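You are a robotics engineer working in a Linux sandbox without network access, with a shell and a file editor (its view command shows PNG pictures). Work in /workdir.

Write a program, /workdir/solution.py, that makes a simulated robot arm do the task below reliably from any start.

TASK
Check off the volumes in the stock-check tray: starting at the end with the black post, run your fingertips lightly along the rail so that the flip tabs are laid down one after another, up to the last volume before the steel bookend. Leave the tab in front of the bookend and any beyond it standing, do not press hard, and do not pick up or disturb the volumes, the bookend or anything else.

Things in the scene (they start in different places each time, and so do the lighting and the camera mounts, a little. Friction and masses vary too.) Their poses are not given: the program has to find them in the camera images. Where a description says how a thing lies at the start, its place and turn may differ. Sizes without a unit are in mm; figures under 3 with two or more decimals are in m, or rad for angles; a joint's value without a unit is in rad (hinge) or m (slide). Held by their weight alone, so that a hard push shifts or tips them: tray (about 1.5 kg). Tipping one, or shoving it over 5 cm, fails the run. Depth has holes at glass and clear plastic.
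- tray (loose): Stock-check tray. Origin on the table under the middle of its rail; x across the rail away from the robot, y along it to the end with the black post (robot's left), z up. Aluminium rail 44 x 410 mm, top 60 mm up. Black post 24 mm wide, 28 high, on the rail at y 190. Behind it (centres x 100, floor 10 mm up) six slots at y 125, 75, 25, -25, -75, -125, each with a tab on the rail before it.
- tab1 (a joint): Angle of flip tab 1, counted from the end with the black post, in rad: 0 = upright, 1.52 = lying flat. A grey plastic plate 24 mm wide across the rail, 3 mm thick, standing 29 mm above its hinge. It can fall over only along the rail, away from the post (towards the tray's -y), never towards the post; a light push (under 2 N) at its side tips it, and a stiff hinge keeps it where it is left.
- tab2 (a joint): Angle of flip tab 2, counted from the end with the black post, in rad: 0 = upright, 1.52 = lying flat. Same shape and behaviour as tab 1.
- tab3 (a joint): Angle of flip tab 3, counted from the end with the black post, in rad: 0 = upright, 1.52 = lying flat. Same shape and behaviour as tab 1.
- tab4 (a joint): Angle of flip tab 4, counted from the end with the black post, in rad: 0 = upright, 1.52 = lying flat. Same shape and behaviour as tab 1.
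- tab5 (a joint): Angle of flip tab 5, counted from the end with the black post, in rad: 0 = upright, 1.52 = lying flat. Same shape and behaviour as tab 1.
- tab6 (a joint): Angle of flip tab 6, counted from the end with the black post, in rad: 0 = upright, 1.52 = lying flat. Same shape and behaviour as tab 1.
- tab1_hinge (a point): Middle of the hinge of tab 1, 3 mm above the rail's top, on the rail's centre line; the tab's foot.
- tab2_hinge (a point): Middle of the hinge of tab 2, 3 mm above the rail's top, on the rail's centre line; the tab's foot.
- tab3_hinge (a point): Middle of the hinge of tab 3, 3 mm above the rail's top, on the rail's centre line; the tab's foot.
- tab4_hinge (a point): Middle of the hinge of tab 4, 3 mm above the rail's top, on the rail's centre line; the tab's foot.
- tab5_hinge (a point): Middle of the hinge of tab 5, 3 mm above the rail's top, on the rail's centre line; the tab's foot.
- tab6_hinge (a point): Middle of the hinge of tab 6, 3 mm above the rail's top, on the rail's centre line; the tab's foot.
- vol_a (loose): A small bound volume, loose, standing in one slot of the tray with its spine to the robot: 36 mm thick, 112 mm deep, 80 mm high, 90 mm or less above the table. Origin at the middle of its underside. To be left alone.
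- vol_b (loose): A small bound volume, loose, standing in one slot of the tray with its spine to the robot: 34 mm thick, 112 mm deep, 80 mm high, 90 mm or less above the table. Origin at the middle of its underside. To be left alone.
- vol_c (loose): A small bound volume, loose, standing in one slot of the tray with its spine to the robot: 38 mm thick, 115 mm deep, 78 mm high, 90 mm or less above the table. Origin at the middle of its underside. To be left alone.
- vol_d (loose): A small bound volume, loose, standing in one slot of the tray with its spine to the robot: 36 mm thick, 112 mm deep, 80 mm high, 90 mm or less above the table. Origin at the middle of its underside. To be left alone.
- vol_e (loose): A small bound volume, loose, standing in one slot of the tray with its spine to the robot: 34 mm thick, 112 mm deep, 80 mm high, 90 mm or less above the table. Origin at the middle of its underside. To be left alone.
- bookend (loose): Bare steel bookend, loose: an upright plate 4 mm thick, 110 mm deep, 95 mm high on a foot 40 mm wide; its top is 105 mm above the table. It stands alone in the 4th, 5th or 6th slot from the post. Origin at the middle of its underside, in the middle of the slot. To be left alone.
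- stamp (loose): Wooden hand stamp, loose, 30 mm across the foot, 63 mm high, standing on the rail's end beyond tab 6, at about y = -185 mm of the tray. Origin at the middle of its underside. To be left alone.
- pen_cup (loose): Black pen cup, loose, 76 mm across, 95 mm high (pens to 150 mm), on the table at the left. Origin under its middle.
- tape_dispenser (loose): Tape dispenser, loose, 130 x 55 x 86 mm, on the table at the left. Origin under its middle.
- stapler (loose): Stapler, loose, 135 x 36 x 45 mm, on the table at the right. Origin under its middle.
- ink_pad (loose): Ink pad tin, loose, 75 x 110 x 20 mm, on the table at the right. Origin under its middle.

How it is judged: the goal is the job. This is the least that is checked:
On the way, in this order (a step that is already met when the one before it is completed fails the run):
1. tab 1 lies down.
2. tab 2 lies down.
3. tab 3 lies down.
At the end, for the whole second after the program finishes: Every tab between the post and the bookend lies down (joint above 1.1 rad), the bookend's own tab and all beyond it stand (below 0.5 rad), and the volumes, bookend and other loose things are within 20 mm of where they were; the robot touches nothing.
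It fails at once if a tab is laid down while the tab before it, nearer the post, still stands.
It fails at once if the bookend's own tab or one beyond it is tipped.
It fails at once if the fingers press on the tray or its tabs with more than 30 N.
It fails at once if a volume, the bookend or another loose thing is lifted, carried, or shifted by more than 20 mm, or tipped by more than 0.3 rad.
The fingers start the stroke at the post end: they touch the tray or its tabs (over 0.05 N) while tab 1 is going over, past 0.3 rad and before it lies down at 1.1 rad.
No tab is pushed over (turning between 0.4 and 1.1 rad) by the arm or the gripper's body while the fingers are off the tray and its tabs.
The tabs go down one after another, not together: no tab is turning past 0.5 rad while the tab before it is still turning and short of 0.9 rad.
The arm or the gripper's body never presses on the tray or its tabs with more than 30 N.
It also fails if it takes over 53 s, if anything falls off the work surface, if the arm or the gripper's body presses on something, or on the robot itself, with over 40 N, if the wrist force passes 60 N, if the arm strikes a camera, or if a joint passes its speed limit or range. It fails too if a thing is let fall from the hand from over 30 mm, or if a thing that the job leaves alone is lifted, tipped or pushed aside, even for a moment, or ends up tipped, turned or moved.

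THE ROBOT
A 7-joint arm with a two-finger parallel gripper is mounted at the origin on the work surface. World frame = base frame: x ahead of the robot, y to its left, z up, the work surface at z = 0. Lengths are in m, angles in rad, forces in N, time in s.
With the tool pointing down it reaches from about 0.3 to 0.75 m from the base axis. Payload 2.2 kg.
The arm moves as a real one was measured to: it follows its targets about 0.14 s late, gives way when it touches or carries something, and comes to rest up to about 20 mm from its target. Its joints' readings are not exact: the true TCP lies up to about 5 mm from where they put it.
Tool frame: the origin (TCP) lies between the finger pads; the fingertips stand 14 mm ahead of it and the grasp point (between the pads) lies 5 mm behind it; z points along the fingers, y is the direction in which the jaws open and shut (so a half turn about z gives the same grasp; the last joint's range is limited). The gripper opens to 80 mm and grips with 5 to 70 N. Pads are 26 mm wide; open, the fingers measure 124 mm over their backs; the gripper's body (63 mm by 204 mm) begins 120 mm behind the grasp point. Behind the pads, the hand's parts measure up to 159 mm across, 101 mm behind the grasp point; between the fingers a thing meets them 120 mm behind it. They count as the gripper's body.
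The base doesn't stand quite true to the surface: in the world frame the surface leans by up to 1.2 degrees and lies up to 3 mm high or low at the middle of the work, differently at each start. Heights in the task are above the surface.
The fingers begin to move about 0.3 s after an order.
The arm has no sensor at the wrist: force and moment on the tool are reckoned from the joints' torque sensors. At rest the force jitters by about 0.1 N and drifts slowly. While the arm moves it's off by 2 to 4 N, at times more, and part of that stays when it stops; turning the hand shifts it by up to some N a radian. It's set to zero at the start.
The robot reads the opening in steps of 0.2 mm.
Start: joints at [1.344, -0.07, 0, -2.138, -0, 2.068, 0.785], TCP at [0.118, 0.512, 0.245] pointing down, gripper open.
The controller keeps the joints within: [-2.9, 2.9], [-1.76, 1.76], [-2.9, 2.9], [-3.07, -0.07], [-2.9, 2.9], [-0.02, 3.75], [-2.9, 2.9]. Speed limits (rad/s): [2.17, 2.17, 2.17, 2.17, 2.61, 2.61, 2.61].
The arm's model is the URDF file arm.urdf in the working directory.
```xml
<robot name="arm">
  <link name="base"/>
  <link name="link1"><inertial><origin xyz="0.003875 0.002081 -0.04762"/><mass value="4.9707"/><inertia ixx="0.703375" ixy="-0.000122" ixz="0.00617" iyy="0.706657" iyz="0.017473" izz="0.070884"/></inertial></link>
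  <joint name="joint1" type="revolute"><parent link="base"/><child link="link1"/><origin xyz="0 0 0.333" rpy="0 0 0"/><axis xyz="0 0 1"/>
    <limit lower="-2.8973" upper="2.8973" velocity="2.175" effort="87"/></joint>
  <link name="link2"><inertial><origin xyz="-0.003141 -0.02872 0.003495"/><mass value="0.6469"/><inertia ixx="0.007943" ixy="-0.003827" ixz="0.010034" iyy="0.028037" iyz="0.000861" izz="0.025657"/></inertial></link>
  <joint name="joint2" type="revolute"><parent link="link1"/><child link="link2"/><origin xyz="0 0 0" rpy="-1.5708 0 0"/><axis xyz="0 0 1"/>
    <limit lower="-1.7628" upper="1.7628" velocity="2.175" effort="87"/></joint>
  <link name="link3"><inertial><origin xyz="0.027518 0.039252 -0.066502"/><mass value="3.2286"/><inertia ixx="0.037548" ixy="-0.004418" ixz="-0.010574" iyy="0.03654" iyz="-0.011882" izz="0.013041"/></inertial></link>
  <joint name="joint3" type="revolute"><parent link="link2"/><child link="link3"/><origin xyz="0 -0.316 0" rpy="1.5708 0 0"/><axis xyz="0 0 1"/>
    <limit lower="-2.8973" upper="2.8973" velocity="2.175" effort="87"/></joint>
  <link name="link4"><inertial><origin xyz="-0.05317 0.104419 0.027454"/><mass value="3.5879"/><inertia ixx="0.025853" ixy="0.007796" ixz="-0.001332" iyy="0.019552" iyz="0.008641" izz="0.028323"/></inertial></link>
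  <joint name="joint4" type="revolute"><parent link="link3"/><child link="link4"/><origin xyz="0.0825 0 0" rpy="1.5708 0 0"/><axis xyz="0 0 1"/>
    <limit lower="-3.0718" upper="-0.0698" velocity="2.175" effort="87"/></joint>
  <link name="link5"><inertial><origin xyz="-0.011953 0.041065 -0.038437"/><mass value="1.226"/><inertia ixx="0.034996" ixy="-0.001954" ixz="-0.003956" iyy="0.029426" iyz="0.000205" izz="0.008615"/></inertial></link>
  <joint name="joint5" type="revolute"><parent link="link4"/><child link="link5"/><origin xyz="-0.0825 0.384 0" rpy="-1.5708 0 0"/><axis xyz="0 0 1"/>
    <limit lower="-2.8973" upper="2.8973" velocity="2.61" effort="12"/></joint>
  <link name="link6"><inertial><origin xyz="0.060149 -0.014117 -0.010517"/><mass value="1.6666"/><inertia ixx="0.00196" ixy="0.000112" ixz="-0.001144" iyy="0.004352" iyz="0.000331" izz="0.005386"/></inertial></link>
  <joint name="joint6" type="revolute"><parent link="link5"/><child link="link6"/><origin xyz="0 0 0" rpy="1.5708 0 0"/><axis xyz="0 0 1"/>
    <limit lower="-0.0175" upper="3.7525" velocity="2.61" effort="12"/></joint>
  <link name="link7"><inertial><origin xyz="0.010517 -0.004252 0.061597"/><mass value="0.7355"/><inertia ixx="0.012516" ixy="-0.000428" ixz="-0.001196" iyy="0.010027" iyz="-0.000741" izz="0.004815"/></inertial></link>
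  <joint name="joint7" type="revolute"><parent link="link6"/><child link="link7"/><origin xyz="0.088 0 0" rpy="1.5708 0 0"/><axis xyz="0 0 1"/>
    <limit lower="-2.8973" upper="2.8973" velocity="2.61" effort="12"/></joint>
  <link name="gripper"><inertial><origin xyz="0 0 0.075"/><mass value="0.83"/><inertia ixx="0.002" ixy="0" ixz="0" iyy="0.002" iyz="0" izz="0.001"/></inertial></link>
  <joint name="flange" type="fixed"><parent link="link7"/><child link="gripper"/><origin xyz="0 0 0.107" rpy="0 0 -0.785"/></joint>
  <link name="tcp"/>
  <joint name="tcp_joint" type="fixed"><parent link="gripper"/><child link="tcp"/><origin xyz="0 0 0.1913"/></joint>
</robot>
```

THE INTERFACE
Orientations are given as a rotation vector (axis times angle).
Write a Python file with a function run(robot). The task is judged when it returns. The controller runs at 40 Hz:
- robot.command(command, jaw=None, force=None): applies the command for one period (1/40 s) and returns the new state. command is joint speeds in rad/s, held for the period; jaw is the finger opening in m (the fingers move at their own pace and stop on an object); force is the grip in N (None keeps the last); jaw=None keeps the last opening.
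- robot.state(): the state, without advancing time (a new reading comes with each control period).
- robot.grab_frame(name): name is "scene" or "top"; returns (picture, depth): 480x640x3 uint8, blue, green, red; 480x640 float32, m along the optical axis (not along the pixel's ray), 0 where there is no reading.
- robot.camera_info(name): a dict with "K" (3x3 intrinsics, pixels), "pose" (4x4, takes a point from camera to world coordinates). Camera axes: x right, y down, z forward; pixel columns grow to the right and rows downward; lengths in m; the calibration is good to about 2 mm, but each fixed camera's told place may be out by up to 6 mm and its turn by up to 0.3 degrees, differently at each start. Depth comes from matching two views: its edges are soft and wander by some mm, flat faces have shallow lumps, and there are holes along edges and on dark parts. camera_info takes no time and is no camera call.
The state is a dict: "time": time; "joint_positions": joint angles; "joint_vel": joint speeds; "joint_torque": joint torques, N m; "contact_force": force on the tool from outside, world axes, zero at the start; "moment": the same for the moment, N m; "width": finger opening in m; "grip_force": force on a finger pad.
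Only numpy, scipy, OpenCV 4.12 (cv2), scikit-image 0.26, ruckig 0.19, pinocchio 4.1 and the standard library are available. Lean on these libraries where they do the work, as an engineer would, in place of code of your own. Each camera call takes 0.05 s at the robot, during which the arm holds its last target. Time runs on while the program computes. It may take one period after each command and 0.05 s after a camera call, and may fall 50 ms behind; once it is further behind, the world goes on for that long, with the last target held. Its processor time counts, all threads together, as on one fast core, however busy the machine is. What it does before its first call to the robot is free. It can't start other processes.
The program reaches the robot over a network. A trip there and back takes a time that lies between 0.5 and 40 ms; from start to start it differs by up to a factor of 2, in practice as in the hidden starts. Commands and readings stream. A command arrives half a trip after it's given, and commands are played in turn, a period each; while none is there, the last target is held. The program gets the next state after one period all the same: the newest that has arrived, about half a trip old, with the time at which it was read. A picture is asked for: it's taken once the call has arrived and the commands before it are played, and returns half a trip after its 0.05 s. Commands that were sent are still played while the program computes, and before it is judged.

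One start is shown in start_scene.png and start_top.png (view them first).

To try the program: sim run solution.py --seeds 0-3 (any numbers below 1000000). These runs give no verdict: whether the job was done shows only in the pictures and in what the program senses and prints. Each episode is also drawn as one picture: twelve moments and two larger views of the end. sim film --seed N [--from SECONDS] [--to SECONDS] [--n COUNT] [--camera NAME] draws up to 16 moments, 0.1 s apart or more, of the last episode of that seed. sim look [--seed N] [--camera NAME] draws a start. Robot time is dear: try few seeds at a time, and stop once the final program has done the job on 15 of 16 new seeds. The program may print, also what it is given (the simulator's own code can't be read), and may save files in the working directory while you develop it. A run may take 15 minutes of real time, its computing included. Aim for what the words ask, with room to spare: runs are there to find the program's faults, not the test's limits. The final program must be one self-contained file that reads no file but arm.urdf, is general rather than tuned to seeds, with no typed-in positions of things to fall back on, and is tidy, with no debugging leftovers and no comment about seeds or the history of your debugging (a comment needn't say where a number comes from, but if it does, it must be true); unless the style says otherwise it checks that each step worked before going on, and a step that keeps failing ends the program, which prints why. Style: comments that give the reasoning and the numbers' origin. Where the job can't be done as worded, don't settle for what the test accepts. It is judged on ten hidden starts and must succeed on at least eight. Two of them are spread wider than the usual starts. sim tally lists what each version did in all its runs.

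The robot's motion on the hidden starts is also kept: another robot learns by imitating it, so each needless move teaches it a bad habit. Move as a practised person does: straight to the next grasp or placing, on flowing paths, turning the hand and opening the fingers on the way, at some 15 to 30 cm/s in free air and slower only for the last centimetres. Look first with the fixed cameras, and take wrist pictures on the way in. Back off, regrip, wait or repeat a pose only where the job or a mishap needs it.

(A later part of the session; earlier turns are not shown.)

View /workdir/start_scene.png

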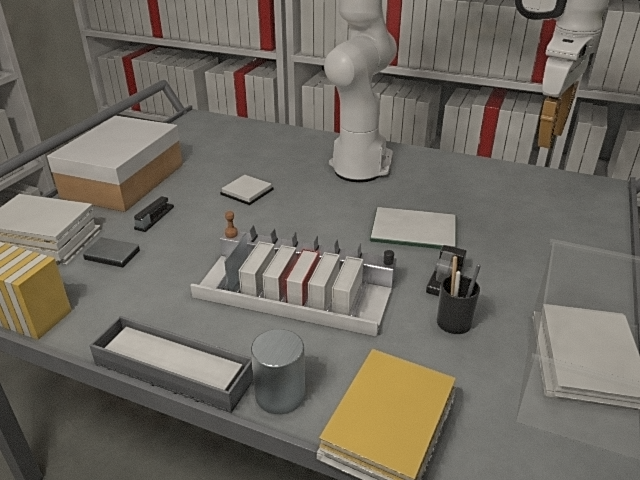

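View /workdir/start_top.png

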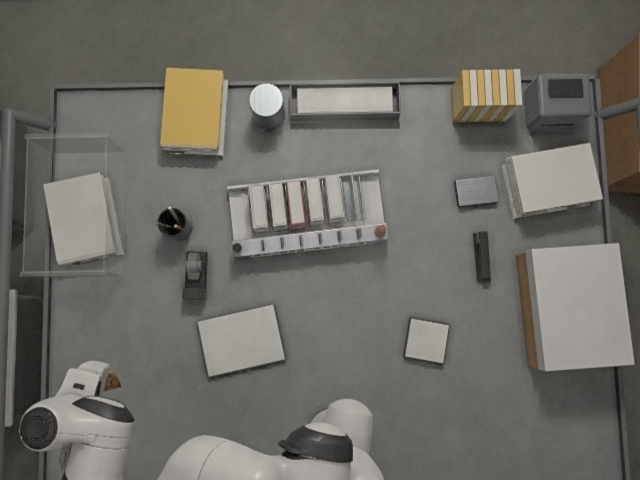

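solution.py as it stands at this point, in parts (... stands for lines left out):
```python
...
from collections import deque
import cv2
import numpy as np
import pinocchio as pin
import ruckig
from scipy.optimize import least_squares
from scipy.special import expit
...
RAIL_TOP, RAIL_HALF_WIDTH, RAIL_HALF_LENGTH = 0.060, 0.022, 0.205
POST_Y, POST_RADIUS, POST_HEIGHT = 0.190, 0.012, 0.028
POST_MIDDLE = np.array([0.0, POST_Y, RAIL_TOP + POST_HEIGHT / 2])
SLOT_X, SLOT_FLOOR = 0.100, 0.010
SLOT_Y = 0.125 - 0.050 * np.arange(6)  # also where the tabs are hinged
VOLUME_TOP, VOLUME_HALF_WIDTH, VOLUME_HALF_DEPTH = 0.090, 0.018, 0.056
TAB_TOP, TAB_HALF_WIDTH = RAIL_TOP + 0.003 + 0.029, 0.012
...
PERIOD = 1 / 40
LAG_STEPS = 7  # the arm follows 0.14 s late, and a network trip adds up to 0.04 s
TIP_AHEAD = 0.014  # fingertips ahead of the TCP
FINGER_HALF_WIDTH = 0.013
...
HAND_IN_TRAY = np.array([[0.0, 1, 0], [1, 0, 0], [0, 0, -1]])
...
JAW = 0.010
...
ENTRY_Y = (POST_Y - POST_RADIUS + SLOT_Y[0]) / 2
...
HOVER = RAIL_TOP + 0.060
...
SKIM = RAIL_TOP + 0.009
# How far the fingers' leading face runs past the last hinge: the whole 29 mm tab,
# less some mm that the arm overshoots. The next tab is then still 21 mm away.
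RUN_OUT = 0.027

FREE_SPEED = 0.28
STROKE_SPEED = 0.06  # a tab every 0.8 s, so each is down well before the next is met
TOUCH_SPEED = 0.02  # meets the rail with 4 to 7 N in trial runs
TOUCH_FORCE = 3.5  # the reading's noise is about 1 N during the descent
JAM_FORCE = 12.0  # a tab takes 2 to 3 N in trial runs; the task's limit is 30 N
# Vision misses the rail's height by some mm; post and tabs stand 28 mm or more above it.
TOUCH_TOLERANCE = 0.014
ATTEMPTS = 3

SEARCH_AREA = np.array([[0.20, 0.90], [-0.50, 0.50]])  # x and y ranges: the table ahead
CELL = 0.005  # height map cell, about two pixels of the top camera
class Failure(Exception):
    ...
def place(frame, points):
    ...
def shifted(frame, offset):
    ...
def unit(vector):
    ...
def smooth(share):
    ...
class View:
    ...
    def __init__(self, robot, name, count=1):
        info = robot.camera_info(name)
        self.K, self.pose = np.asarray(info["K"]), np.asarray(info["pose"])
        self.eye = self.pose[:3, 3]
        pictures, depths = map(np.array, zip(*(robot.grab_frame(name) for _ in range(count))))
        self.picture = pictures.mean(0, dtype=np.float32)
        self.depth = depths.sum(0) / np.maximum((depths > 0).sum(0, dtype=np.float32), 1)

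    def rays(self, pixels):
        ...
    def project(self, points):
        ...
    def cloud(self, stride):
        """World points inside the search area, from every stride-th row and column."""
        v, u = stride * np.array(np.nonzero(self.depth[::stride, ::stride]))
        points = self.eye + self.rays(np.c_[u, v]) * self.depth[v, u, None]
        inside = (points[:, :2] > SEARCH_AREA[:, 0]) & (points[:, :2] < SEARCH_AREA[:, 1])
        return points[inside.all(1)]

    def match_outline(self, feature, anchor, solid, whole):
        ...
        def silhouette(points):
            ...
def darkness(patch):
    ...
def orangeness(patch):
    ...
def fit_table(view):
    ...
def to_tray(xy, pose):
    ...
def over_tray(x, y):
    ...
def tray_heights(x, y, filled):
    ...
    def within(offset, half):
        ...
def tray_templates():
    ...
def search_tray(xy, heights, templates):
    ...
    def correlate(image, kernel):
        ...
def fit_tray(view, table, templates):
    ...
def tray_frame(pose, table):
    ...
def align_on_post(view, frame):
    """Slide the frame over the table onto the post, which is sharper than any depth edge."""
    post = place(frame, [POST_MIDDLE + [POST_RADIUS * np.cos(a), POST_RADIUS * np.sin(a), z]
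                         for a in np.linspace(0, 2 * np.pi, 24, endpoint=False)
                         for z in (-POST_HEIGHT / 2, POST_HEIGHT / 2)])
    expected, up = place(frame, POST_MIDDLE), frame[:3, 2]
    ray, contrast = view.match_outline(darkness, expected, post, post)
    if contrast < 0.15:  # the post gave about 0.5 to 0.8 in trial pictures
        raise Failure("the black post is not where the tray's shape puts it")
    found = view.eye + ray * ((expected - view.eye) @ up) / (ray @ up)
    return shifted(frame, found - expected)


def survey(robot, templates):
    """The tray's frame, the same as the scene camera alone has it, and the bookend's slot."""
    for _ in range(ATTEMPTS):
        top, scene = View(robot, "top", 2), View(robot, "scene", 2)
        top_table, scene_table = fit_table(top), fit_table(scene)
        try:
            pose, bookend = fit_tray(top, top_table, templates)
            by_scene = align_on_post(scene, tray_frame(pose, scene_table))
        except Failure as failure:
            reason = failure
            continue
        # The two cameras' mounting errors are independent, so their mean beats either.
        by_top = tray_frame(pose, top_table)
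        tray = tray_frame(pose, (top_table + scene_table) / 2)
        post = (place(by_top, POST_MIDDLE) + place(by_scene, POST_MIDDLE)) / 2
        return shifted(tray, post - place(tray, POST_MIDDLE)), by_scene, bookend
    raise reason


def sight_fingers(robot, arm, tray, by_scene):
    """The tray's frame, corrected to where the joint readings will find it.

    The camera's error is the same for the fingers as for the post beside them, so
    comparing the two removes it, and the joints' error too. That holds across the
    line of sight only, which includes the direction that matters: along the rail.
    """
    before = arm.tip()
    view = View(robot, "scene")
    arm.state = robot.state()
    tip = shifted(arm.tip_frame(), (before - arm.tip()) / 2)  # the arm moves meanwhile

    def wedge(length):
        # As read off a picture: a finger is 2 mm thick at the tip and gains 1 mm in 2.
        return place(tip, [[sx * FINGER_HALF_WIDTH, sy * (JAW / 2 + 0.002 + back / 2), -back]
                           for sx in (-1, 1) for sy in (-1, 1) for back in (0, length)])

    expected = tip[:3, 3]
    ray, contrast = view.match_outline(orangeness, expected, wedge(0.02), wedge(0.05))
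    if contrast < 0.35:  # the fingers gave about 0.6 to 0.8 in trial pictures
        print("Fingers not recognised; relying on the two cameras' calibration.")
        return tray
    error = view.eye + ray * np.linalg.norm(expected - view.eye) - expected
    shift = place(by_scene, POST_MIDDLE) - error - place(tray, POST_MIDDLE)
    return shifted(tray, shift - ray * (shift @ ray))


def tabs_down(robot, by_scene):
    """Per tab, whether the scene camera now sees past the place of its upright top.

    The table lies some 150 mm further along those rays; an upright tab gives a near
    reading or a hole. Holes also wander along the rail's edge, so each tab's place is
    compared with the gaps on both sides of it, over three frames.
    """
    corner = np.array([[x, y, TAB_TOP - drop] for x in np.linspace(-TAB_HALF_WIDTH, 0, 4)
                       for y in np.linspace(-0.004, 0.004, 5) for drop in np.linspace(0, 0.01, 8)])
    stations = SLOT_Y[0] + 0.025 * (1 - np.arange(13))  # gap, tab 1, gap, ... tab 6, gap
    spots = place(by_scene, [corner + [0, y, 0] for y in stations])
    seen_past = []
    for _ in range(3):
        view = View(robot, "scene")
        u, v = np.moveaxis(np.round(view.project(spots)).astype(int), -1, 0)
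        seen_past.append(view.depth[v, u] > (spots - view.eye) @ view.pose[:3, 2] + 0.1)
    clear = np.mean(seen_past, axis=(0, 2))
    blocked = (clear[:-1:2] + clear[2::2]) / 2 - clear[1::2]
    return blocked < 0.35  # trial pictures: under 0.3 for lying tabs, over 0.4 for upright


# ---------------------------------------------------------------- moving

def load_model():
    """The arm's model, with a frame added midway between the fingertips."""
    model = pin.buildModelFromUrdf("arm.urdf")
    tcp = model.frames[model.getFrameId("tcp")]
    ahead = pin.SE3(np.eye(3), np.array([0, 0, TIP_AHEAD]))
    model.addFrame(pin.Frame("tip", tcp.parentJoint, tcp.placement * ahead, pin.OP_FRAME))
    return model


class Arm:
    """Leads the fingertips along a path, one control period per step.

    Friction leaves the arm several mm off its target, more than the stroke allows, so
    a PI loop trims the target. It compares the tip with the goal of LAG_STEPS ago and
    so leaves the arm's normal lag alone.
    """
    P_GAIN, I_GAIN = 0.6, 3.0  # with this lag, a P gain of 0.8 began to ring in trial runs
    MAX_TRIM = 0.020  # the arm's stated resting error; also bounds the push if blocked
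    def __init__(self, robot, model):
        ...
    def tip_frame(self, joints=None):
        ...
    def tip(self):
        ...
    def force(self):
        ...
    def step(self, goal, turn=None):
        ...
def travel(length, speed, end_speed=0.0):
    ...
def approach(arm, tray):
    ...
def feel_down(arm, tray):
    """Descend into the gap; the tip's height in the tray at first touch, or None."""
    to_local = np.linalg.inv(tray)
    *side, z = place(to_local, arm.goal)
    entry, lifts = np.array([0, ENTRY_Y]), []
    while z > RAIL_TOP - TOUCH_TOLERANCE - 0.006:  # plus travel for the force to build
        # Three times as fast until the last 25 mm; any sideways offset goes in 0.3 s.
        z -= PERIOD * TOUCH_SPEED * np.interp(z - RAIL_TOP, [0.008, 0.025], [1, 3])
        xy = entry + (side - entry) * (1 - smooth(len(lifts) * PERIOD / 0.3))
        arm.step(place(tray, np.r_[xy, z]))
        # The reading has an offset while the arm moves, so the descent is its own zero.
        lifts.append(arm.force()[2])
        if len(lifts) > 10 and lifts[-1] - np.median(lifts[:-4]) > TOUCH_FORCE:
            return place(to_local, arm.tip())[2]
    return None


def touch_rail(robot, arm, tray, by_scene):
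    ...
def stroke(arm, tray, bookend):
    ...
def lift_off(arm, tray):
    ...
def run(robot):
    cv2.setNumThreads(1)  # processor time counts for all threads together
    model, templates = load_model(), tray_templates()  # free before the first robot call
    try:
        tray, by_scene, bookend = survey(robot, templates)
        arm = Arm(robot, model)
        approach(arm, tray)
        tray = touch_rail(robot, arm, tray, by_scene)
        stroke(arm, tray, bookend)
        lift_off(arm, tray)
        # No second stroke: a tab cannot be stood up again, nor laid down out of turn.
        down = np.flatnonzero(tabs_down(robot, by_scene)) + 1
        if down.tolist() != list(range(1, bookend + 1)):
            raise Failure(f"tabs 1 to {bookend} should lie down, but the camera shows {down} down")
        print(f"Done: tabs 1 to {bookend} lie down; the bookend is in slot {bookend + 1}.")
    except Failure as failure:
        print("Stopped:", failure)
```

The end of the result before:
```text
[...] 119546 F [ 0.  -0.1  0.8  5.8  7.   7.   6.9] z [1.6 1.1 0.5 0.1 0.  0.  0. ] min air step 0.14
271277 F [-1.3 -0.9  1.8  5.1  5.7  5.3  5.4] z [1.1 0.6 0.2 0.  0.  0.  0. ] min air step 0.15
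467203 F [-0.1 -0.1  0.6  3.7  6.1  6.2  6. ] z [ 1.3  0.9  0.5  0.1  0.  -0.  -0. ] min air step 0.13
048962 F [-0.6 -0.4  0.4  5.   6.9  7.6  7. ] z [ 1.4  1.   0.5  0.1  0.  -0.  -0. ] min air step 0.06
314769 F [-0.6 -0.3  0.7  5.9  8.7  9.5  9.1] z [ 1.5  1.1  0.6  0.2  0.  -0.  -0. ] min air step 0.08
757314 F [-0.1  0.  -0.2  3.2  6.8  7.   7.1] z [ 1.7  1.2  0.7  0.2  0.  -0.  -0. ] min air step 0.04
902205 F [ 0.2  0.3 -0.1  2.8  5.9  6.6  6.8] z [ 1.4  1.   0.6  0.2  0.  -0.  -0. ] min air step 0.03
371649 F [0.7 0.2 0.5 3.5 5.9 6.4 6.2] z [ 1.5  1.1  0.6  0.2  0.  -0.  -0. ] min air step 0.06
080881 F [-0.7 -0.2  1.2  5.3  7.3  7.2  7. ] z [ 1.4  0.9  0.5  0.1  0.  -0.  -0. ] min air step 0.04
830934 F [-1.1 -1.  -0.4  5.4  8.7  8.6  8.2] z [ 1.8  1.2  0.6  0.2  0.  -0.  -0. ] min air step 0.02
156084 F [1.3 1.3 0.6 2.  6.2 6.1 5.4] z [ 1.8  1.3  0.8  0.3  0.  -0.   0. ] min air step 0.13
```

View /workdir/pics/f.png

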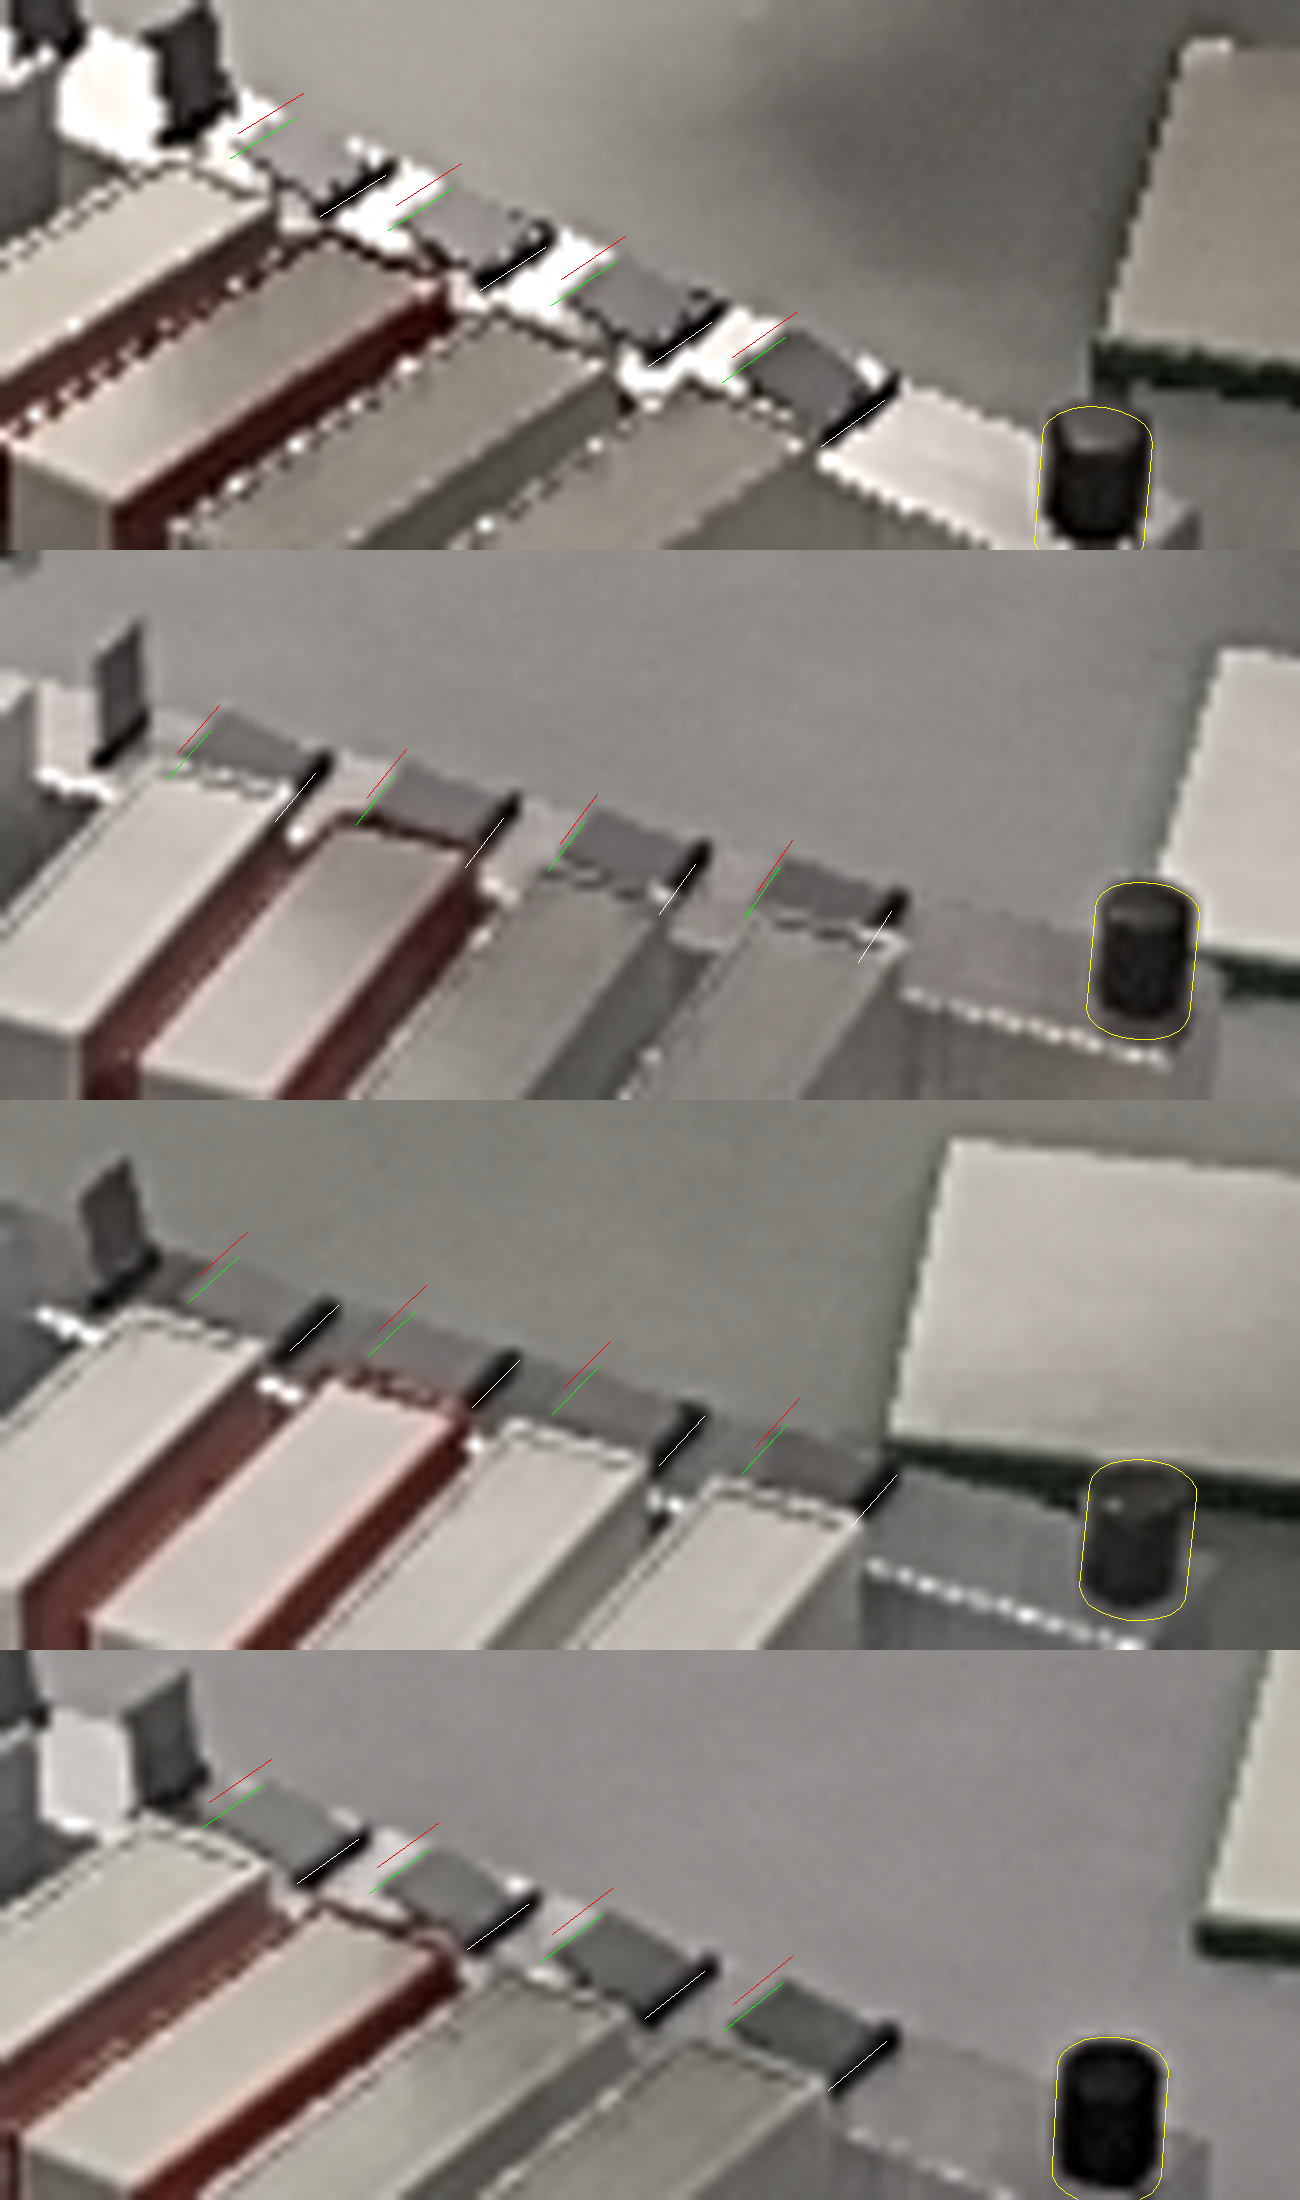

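```bash
cd /workdir; cat > edit4.py <<'E'
s=open('solution.py').read()
def rep(a,b):
    global s
    assert s.count(a)==1,a
    s=s.replace(a,b)
a=s.index('def tabs_down'); b=s.index('# ---------------------------------------------------------------- moving')
s=s[:a]+'''def tabs_down(before, after, by_scene):
    """Per tab, whether the scene camera has come to see past its upright top.

    The table lies some 150 mm further along those rays; an upright tab gives a near
    reading or a hole. The spots cover the part that shows above the rail's edge, with
    room for a tab that leans a little.
    """
    spots = place(by_scene, [[[x, slot_y + y, TAB_TOP - drop]
                              for x in np.linspace(-TAB_HALF_WIDTH, 0.004, 4)
                              for y in np.linspace(-0.006, 0.006, 5)
                              for drop in np.linspace(0, 0.014, 8)] for slot_y in SLOT_Y])

    def seen_past(view):
        u, v = np.moveaxis(np.round(view.project(spots)).astype(int), -1, 0)
        behind = (spots - view.eye) @ view.pose[:3, 2] + 0.1
        return np.mean(view.depths[:, v, u] > behind, axis=(0, 2))

    # In trial pictures the share grew by over 0.25 for laid tabs, under 0.15 for others.
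    return seen_past(after) - seen_past(before) > 0.19


'''+s[b:]
rep('''        pictures, depths = map(np.array, zip(*(robot.grab_frame(name) for _ in range(count))))
        self.picture = pictures.mean(0, dtype=np.float32)
        self.depth = depths.sum(0) / np.maximum((depths > 0).sum(0, dtype=np.float32), 1)
''','''        frames = [robot.grab_frame(name) for _ in range(count)]
        self.picture = np.mean([picture for picture, _ in frames], axis=0, dtype=np.float32)
        self.depths = np.array([depth for _, depth in frames])
''')
rep('''        v, u = stride * np.array(np.nonzero(self.depth[::stride, ::stride]))
        points = self.eye + self.rays(np.c_[u, v]) * self.depth[v, u, None]
''','''        depths = self.depths[:, ::stride, ::stride]
        depth = depths.sum(0) / np.maximum((depths > 0).sum(0), 1)  # holes read 0
        v, u = np.nonzero(depth)
        points = self.eye + self.rays(stride * np.c_[u, v]) * depth[v, u, None]
''')
rep('''    """The tray's frame, the same as the scene camera alone has it, and the bookend's slot."""
''','''    """Look with both cameras before moving.

    Returns the tray's frame, that frame as the scene camera alone has it, the
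    bookend's slot, and the scene view for comparison afterwards.
    """
''')
rep("by_scene, bookend\n    raise","by_scene, bookend, scene\n    raise")
rep("tray, by_scene, bookend = survey","tray, by_scene, bookend, before = survey")
rep("tabs_down(robot, by_scene)) + 1",'tabs_down(before, View(robot, "scene", 3), by_scene)) + 1')
rep('''so the descent is its own zero.
''','''so the descent is its own zero.
        # A touch lasts and noise does not, hence three readings in a row.
''')
rep("lifts[-1] - np.median(lifts[:-4])","min(lifts[-3:]) - np.median(lifts[:-5])")
rep("with 4 to 7 N in","with 5 to 10 N in")
rep("TOUCH_FORCE = 3.5  # the reading's noise is about 1 N during the descent","TOUCH_FORCE = 3.0  # in free descent the reading's noise peaked at 2.5 N in trial runs")
rep("the post gave about 0.5 to 0.8","the post gave over 0.45")
rep("the fingers gave about 0.6 to 0.8","the fingers gave over 0.55")
rep("# with this lag, a P gain of 0.8 began to ring in trial runs","# modest, since with this lag higher gains make the tip ring")
open('solution.py','w').write(s)
E
python3 edit4.py; rm logs/1*.pkl; cat solution.py dbg_tail.py > dbg.py;  sim run dbg.py --seeds 200-203 | grep -v drawn; python3 sheet.py 4; python3 plot.py 2
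```

View /workdir/pics/s0.png

View /workdir/pics/plot.png

```text
seed 200: ran (10.58 s, 0.2 s of it while the program computed)
  peaks (forces smoothed over 0.04 s; joint_speed as a share of its limit): {'wrist_N': 8.47, 'joint_speed': 0.26}
  printed:
    contrast 0.78; contrast 0.71; touch 0.8
    Done: tabs 1 to 3 lie down; the bookend is in slot 4.
    logs/1799220147150394962.pkl
seed 201: ran (12.52 s, 0.2 s of it while the program computed)
  peaks (forces smoothed over 0.04 s; joint_speed as a share of its limit): {'wrist_N': 8.94, 'joint_speed': 0.32}
  printed:
    contrast 0.89; contrast 0.76; touch -0.8
    Done: tabs 1 to 5 lie down; the bookend is in slot 6.
    logs/1799220147147752400.pkl
seed 202: ran (12.41 s, 0.2 s of it while the program computed)
  peaks (forces smoothed over 0.04 s; joint_speed as a share of its limit): {'wrist_N': 7.62, 'joint_speed': 0.34}
  printed:
    contrast 0.64; contrast 0.74; touch 1.9
    Done: tabs 1 to 5 lie down; the bookend is in slot 6.
    logs/1799220146720249084.pkl
seed 203: ran (12.72 s, 0.2 s of it while the program computed)
  peaks (forces smoothed over 0.04 s; joint_speed as a share of its limit): {'wrist_N': 7.93, 'joint_speed': 0.38}
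  printed:
    contrast 0.77; contrast 0.76; touch -1.2
    Done: tabs 1 to 5 lie down; the bookend is in slot 6.
    logs/1799220148153367429.pkl
4 run
249084 slot 6 tray [ 0.54 -0.07] yaw 5 h 8.0..11.8 |x| 4.2 entry dy 1.5 gap to next 17.4 air N 1.4 corr [-0.7  4.1  0.3]
752400 slot 6 tray [ 0.52 -0.05] yaw 2 h 7.8..11.0 |x| 4.2 entry dy 1.4 gap to next 16.0 air N 2.0 corr [ 2.6  1.5 -5.3]
394962 slot 4 tray [ 0.45 -0.01] yaw -10 h 7.5..10.6 |x| 1.6 entry dy 1.1 gap to next 18.7 air N 1.8 corr [-0.3  3.9 -0.7]
367429 slot 6 tray [ 0.53 -0.14] yaw -8 h 7.9..11.6 |x| 3.8 entry dy 0.9 gap to next 17.0 air N 1.9 corr [ 0.2 -1.1 -0.6]
['logs/1799220147150394962.pkl', 'logs/1799220148153367429.pkl']
```

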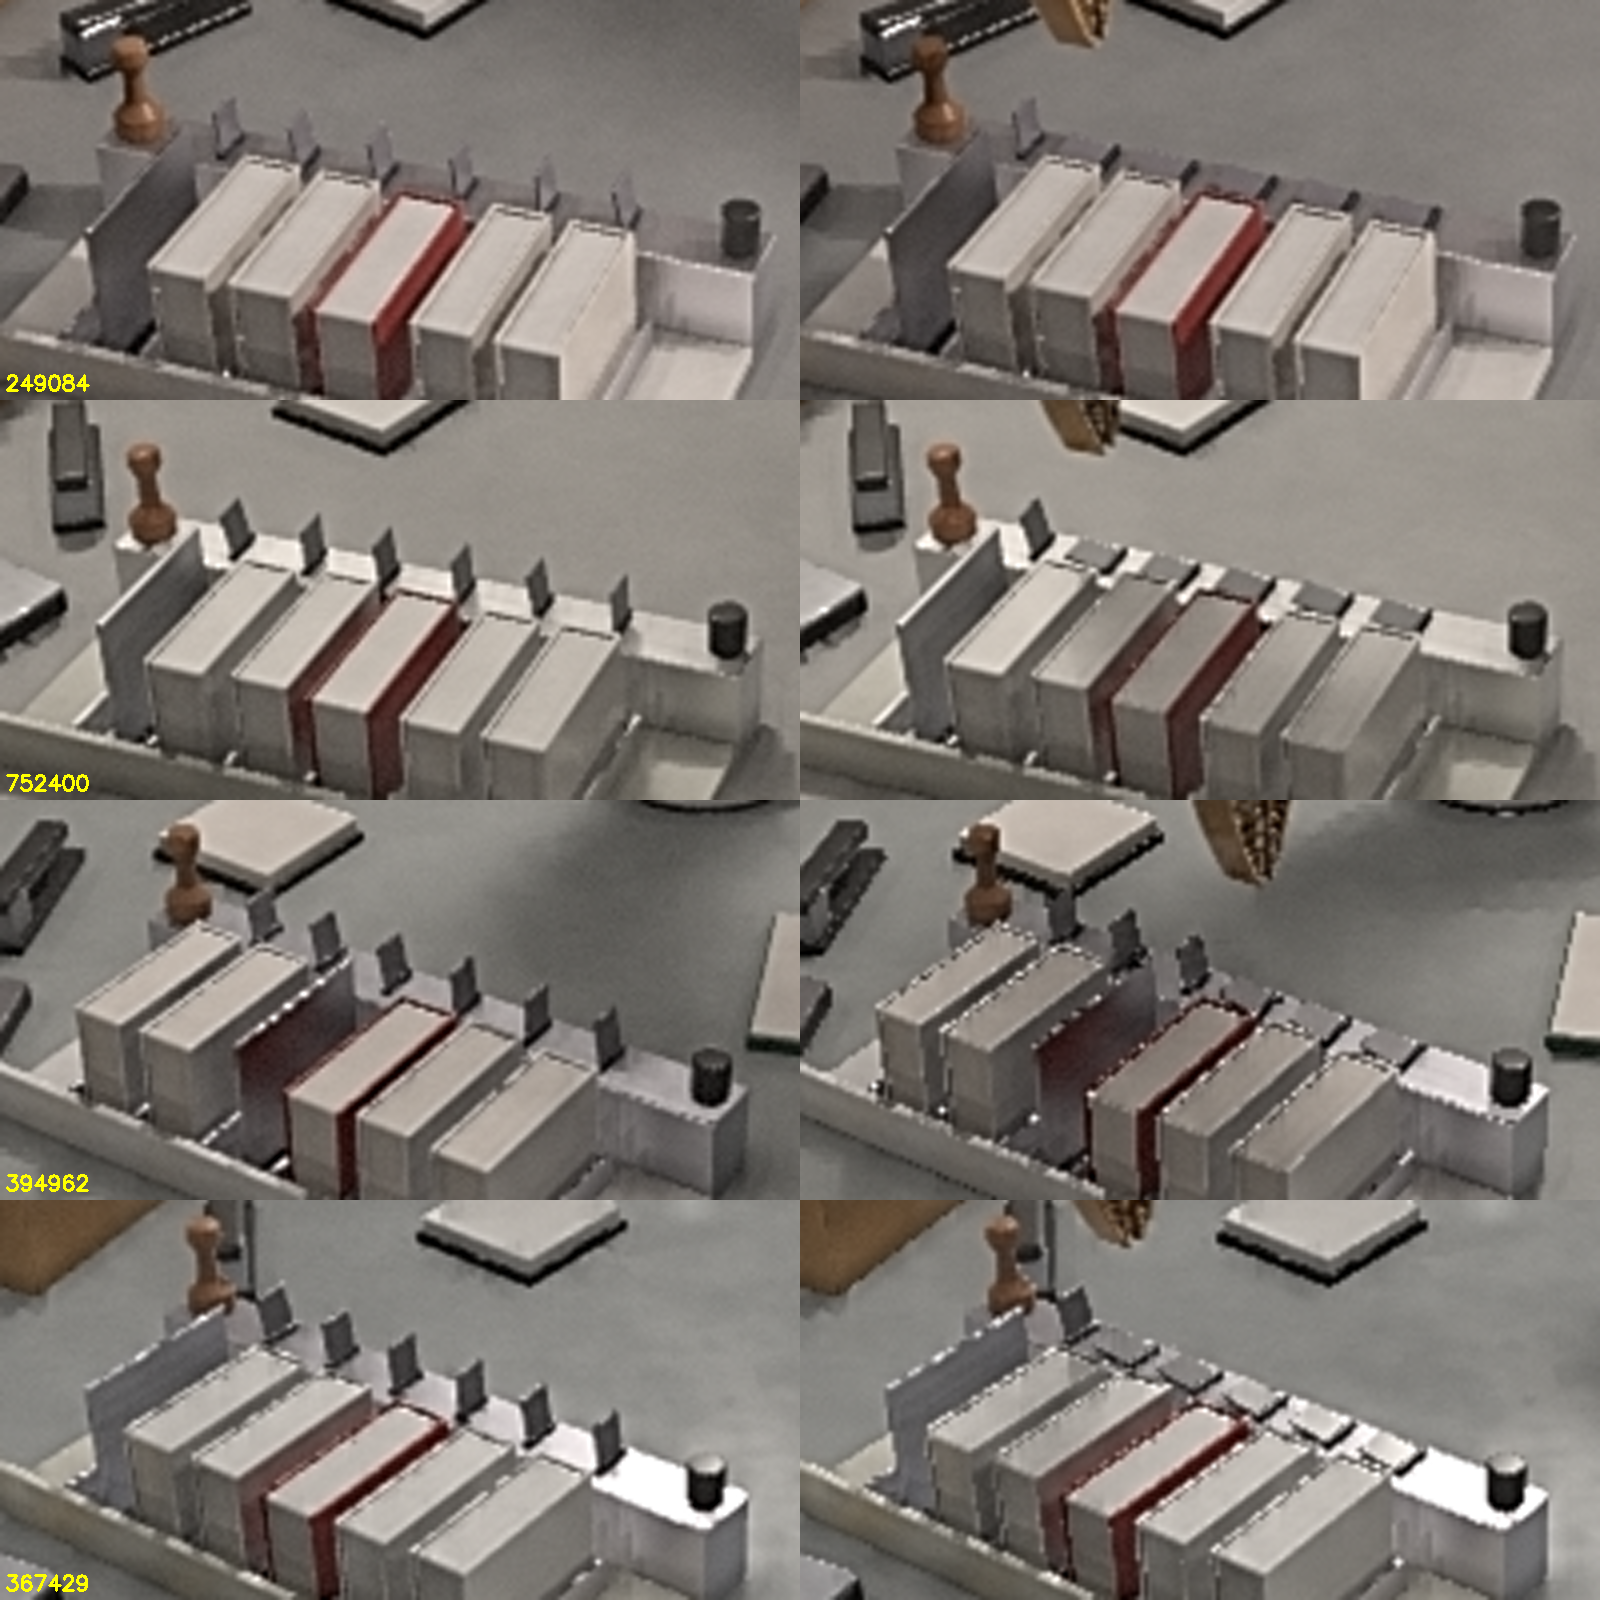

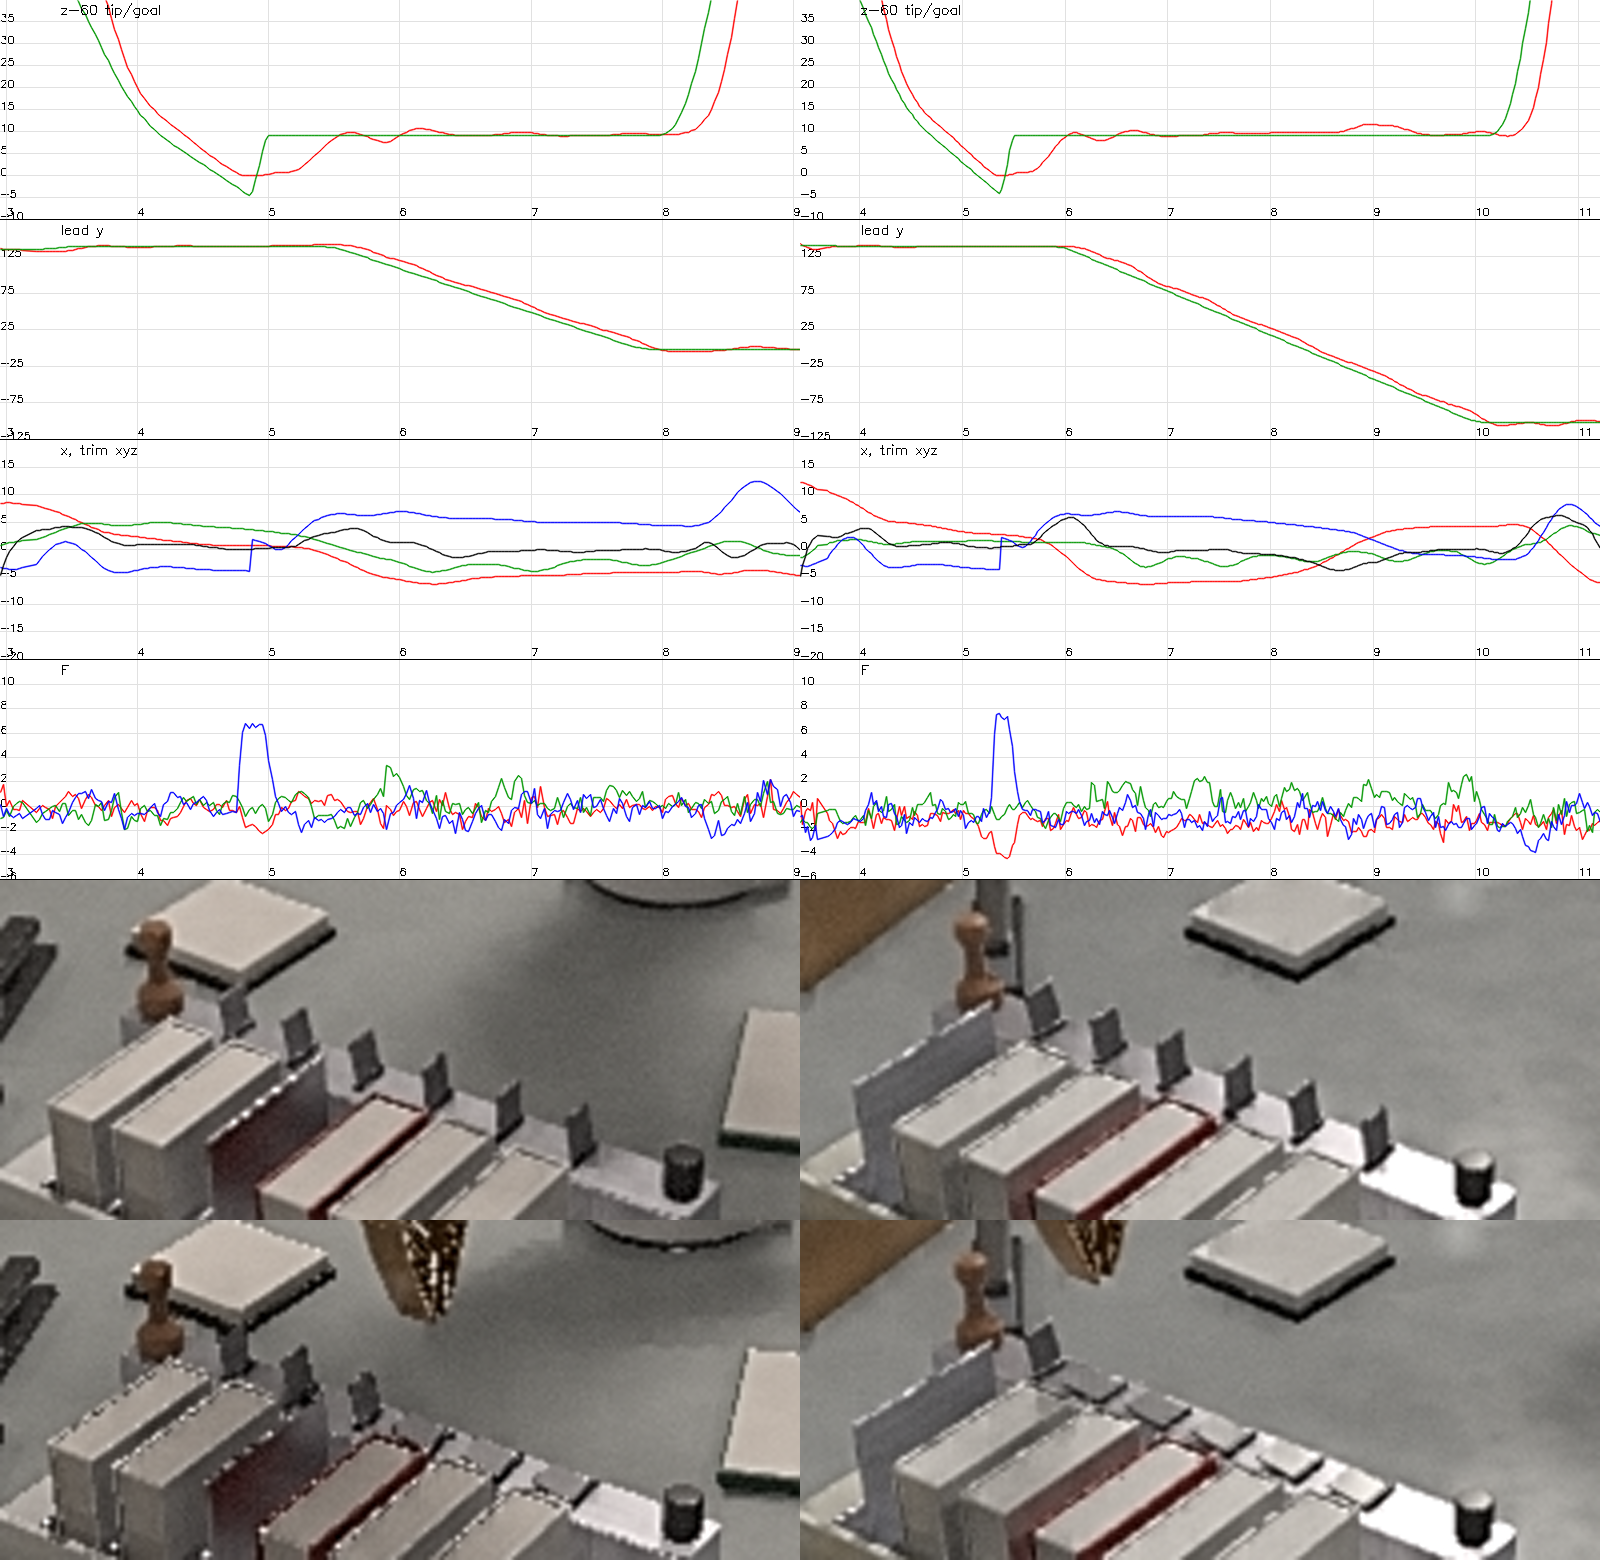

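```bash
cd /workdir; python3 - <<'E'
import pickle,glob,numpy as np
for f in sorted(glob.glob('logs/1*.pkl')+glob.glob('old/1*.pkl')[-4:]):
    L=pickle.load(open(f,'rb'))
    if 'fd_i' not in L: continue
    c=L['cmd'][L['fd_i']-1]; p=np.array([x[2][:3,3] for x in L['cmd']]); d=np.linalg.norm(p[:,:2]-c[1][:2],axis=1)[:L['fd_i']]
    print('arrival lag %.0f'%(1e3*np.linalg.norm(c[1]-c[2][:3,3])),'min z beyond 70mm %.3f'%p[:L['fd_i']][d>.07,2].min())
E
awk 'length>100' solution.py; python3 -m pyflakes solution.py 2>&1 | head -3
```

```text
arrival lag 6 min z beyond 70mm 0.193
arrival lag 5 min z beyond 70mm 0.198
arrival lag 5 min z beyond 70mm 0.200
arrival lag 6 min z beyond 70mm 0.192
arrival lag 4 min z beyond 70mm 0.196
arrival lag 4 min z beyond 70mm 0.196
arrival lag 5 min z beyond 70mm 0.198
```

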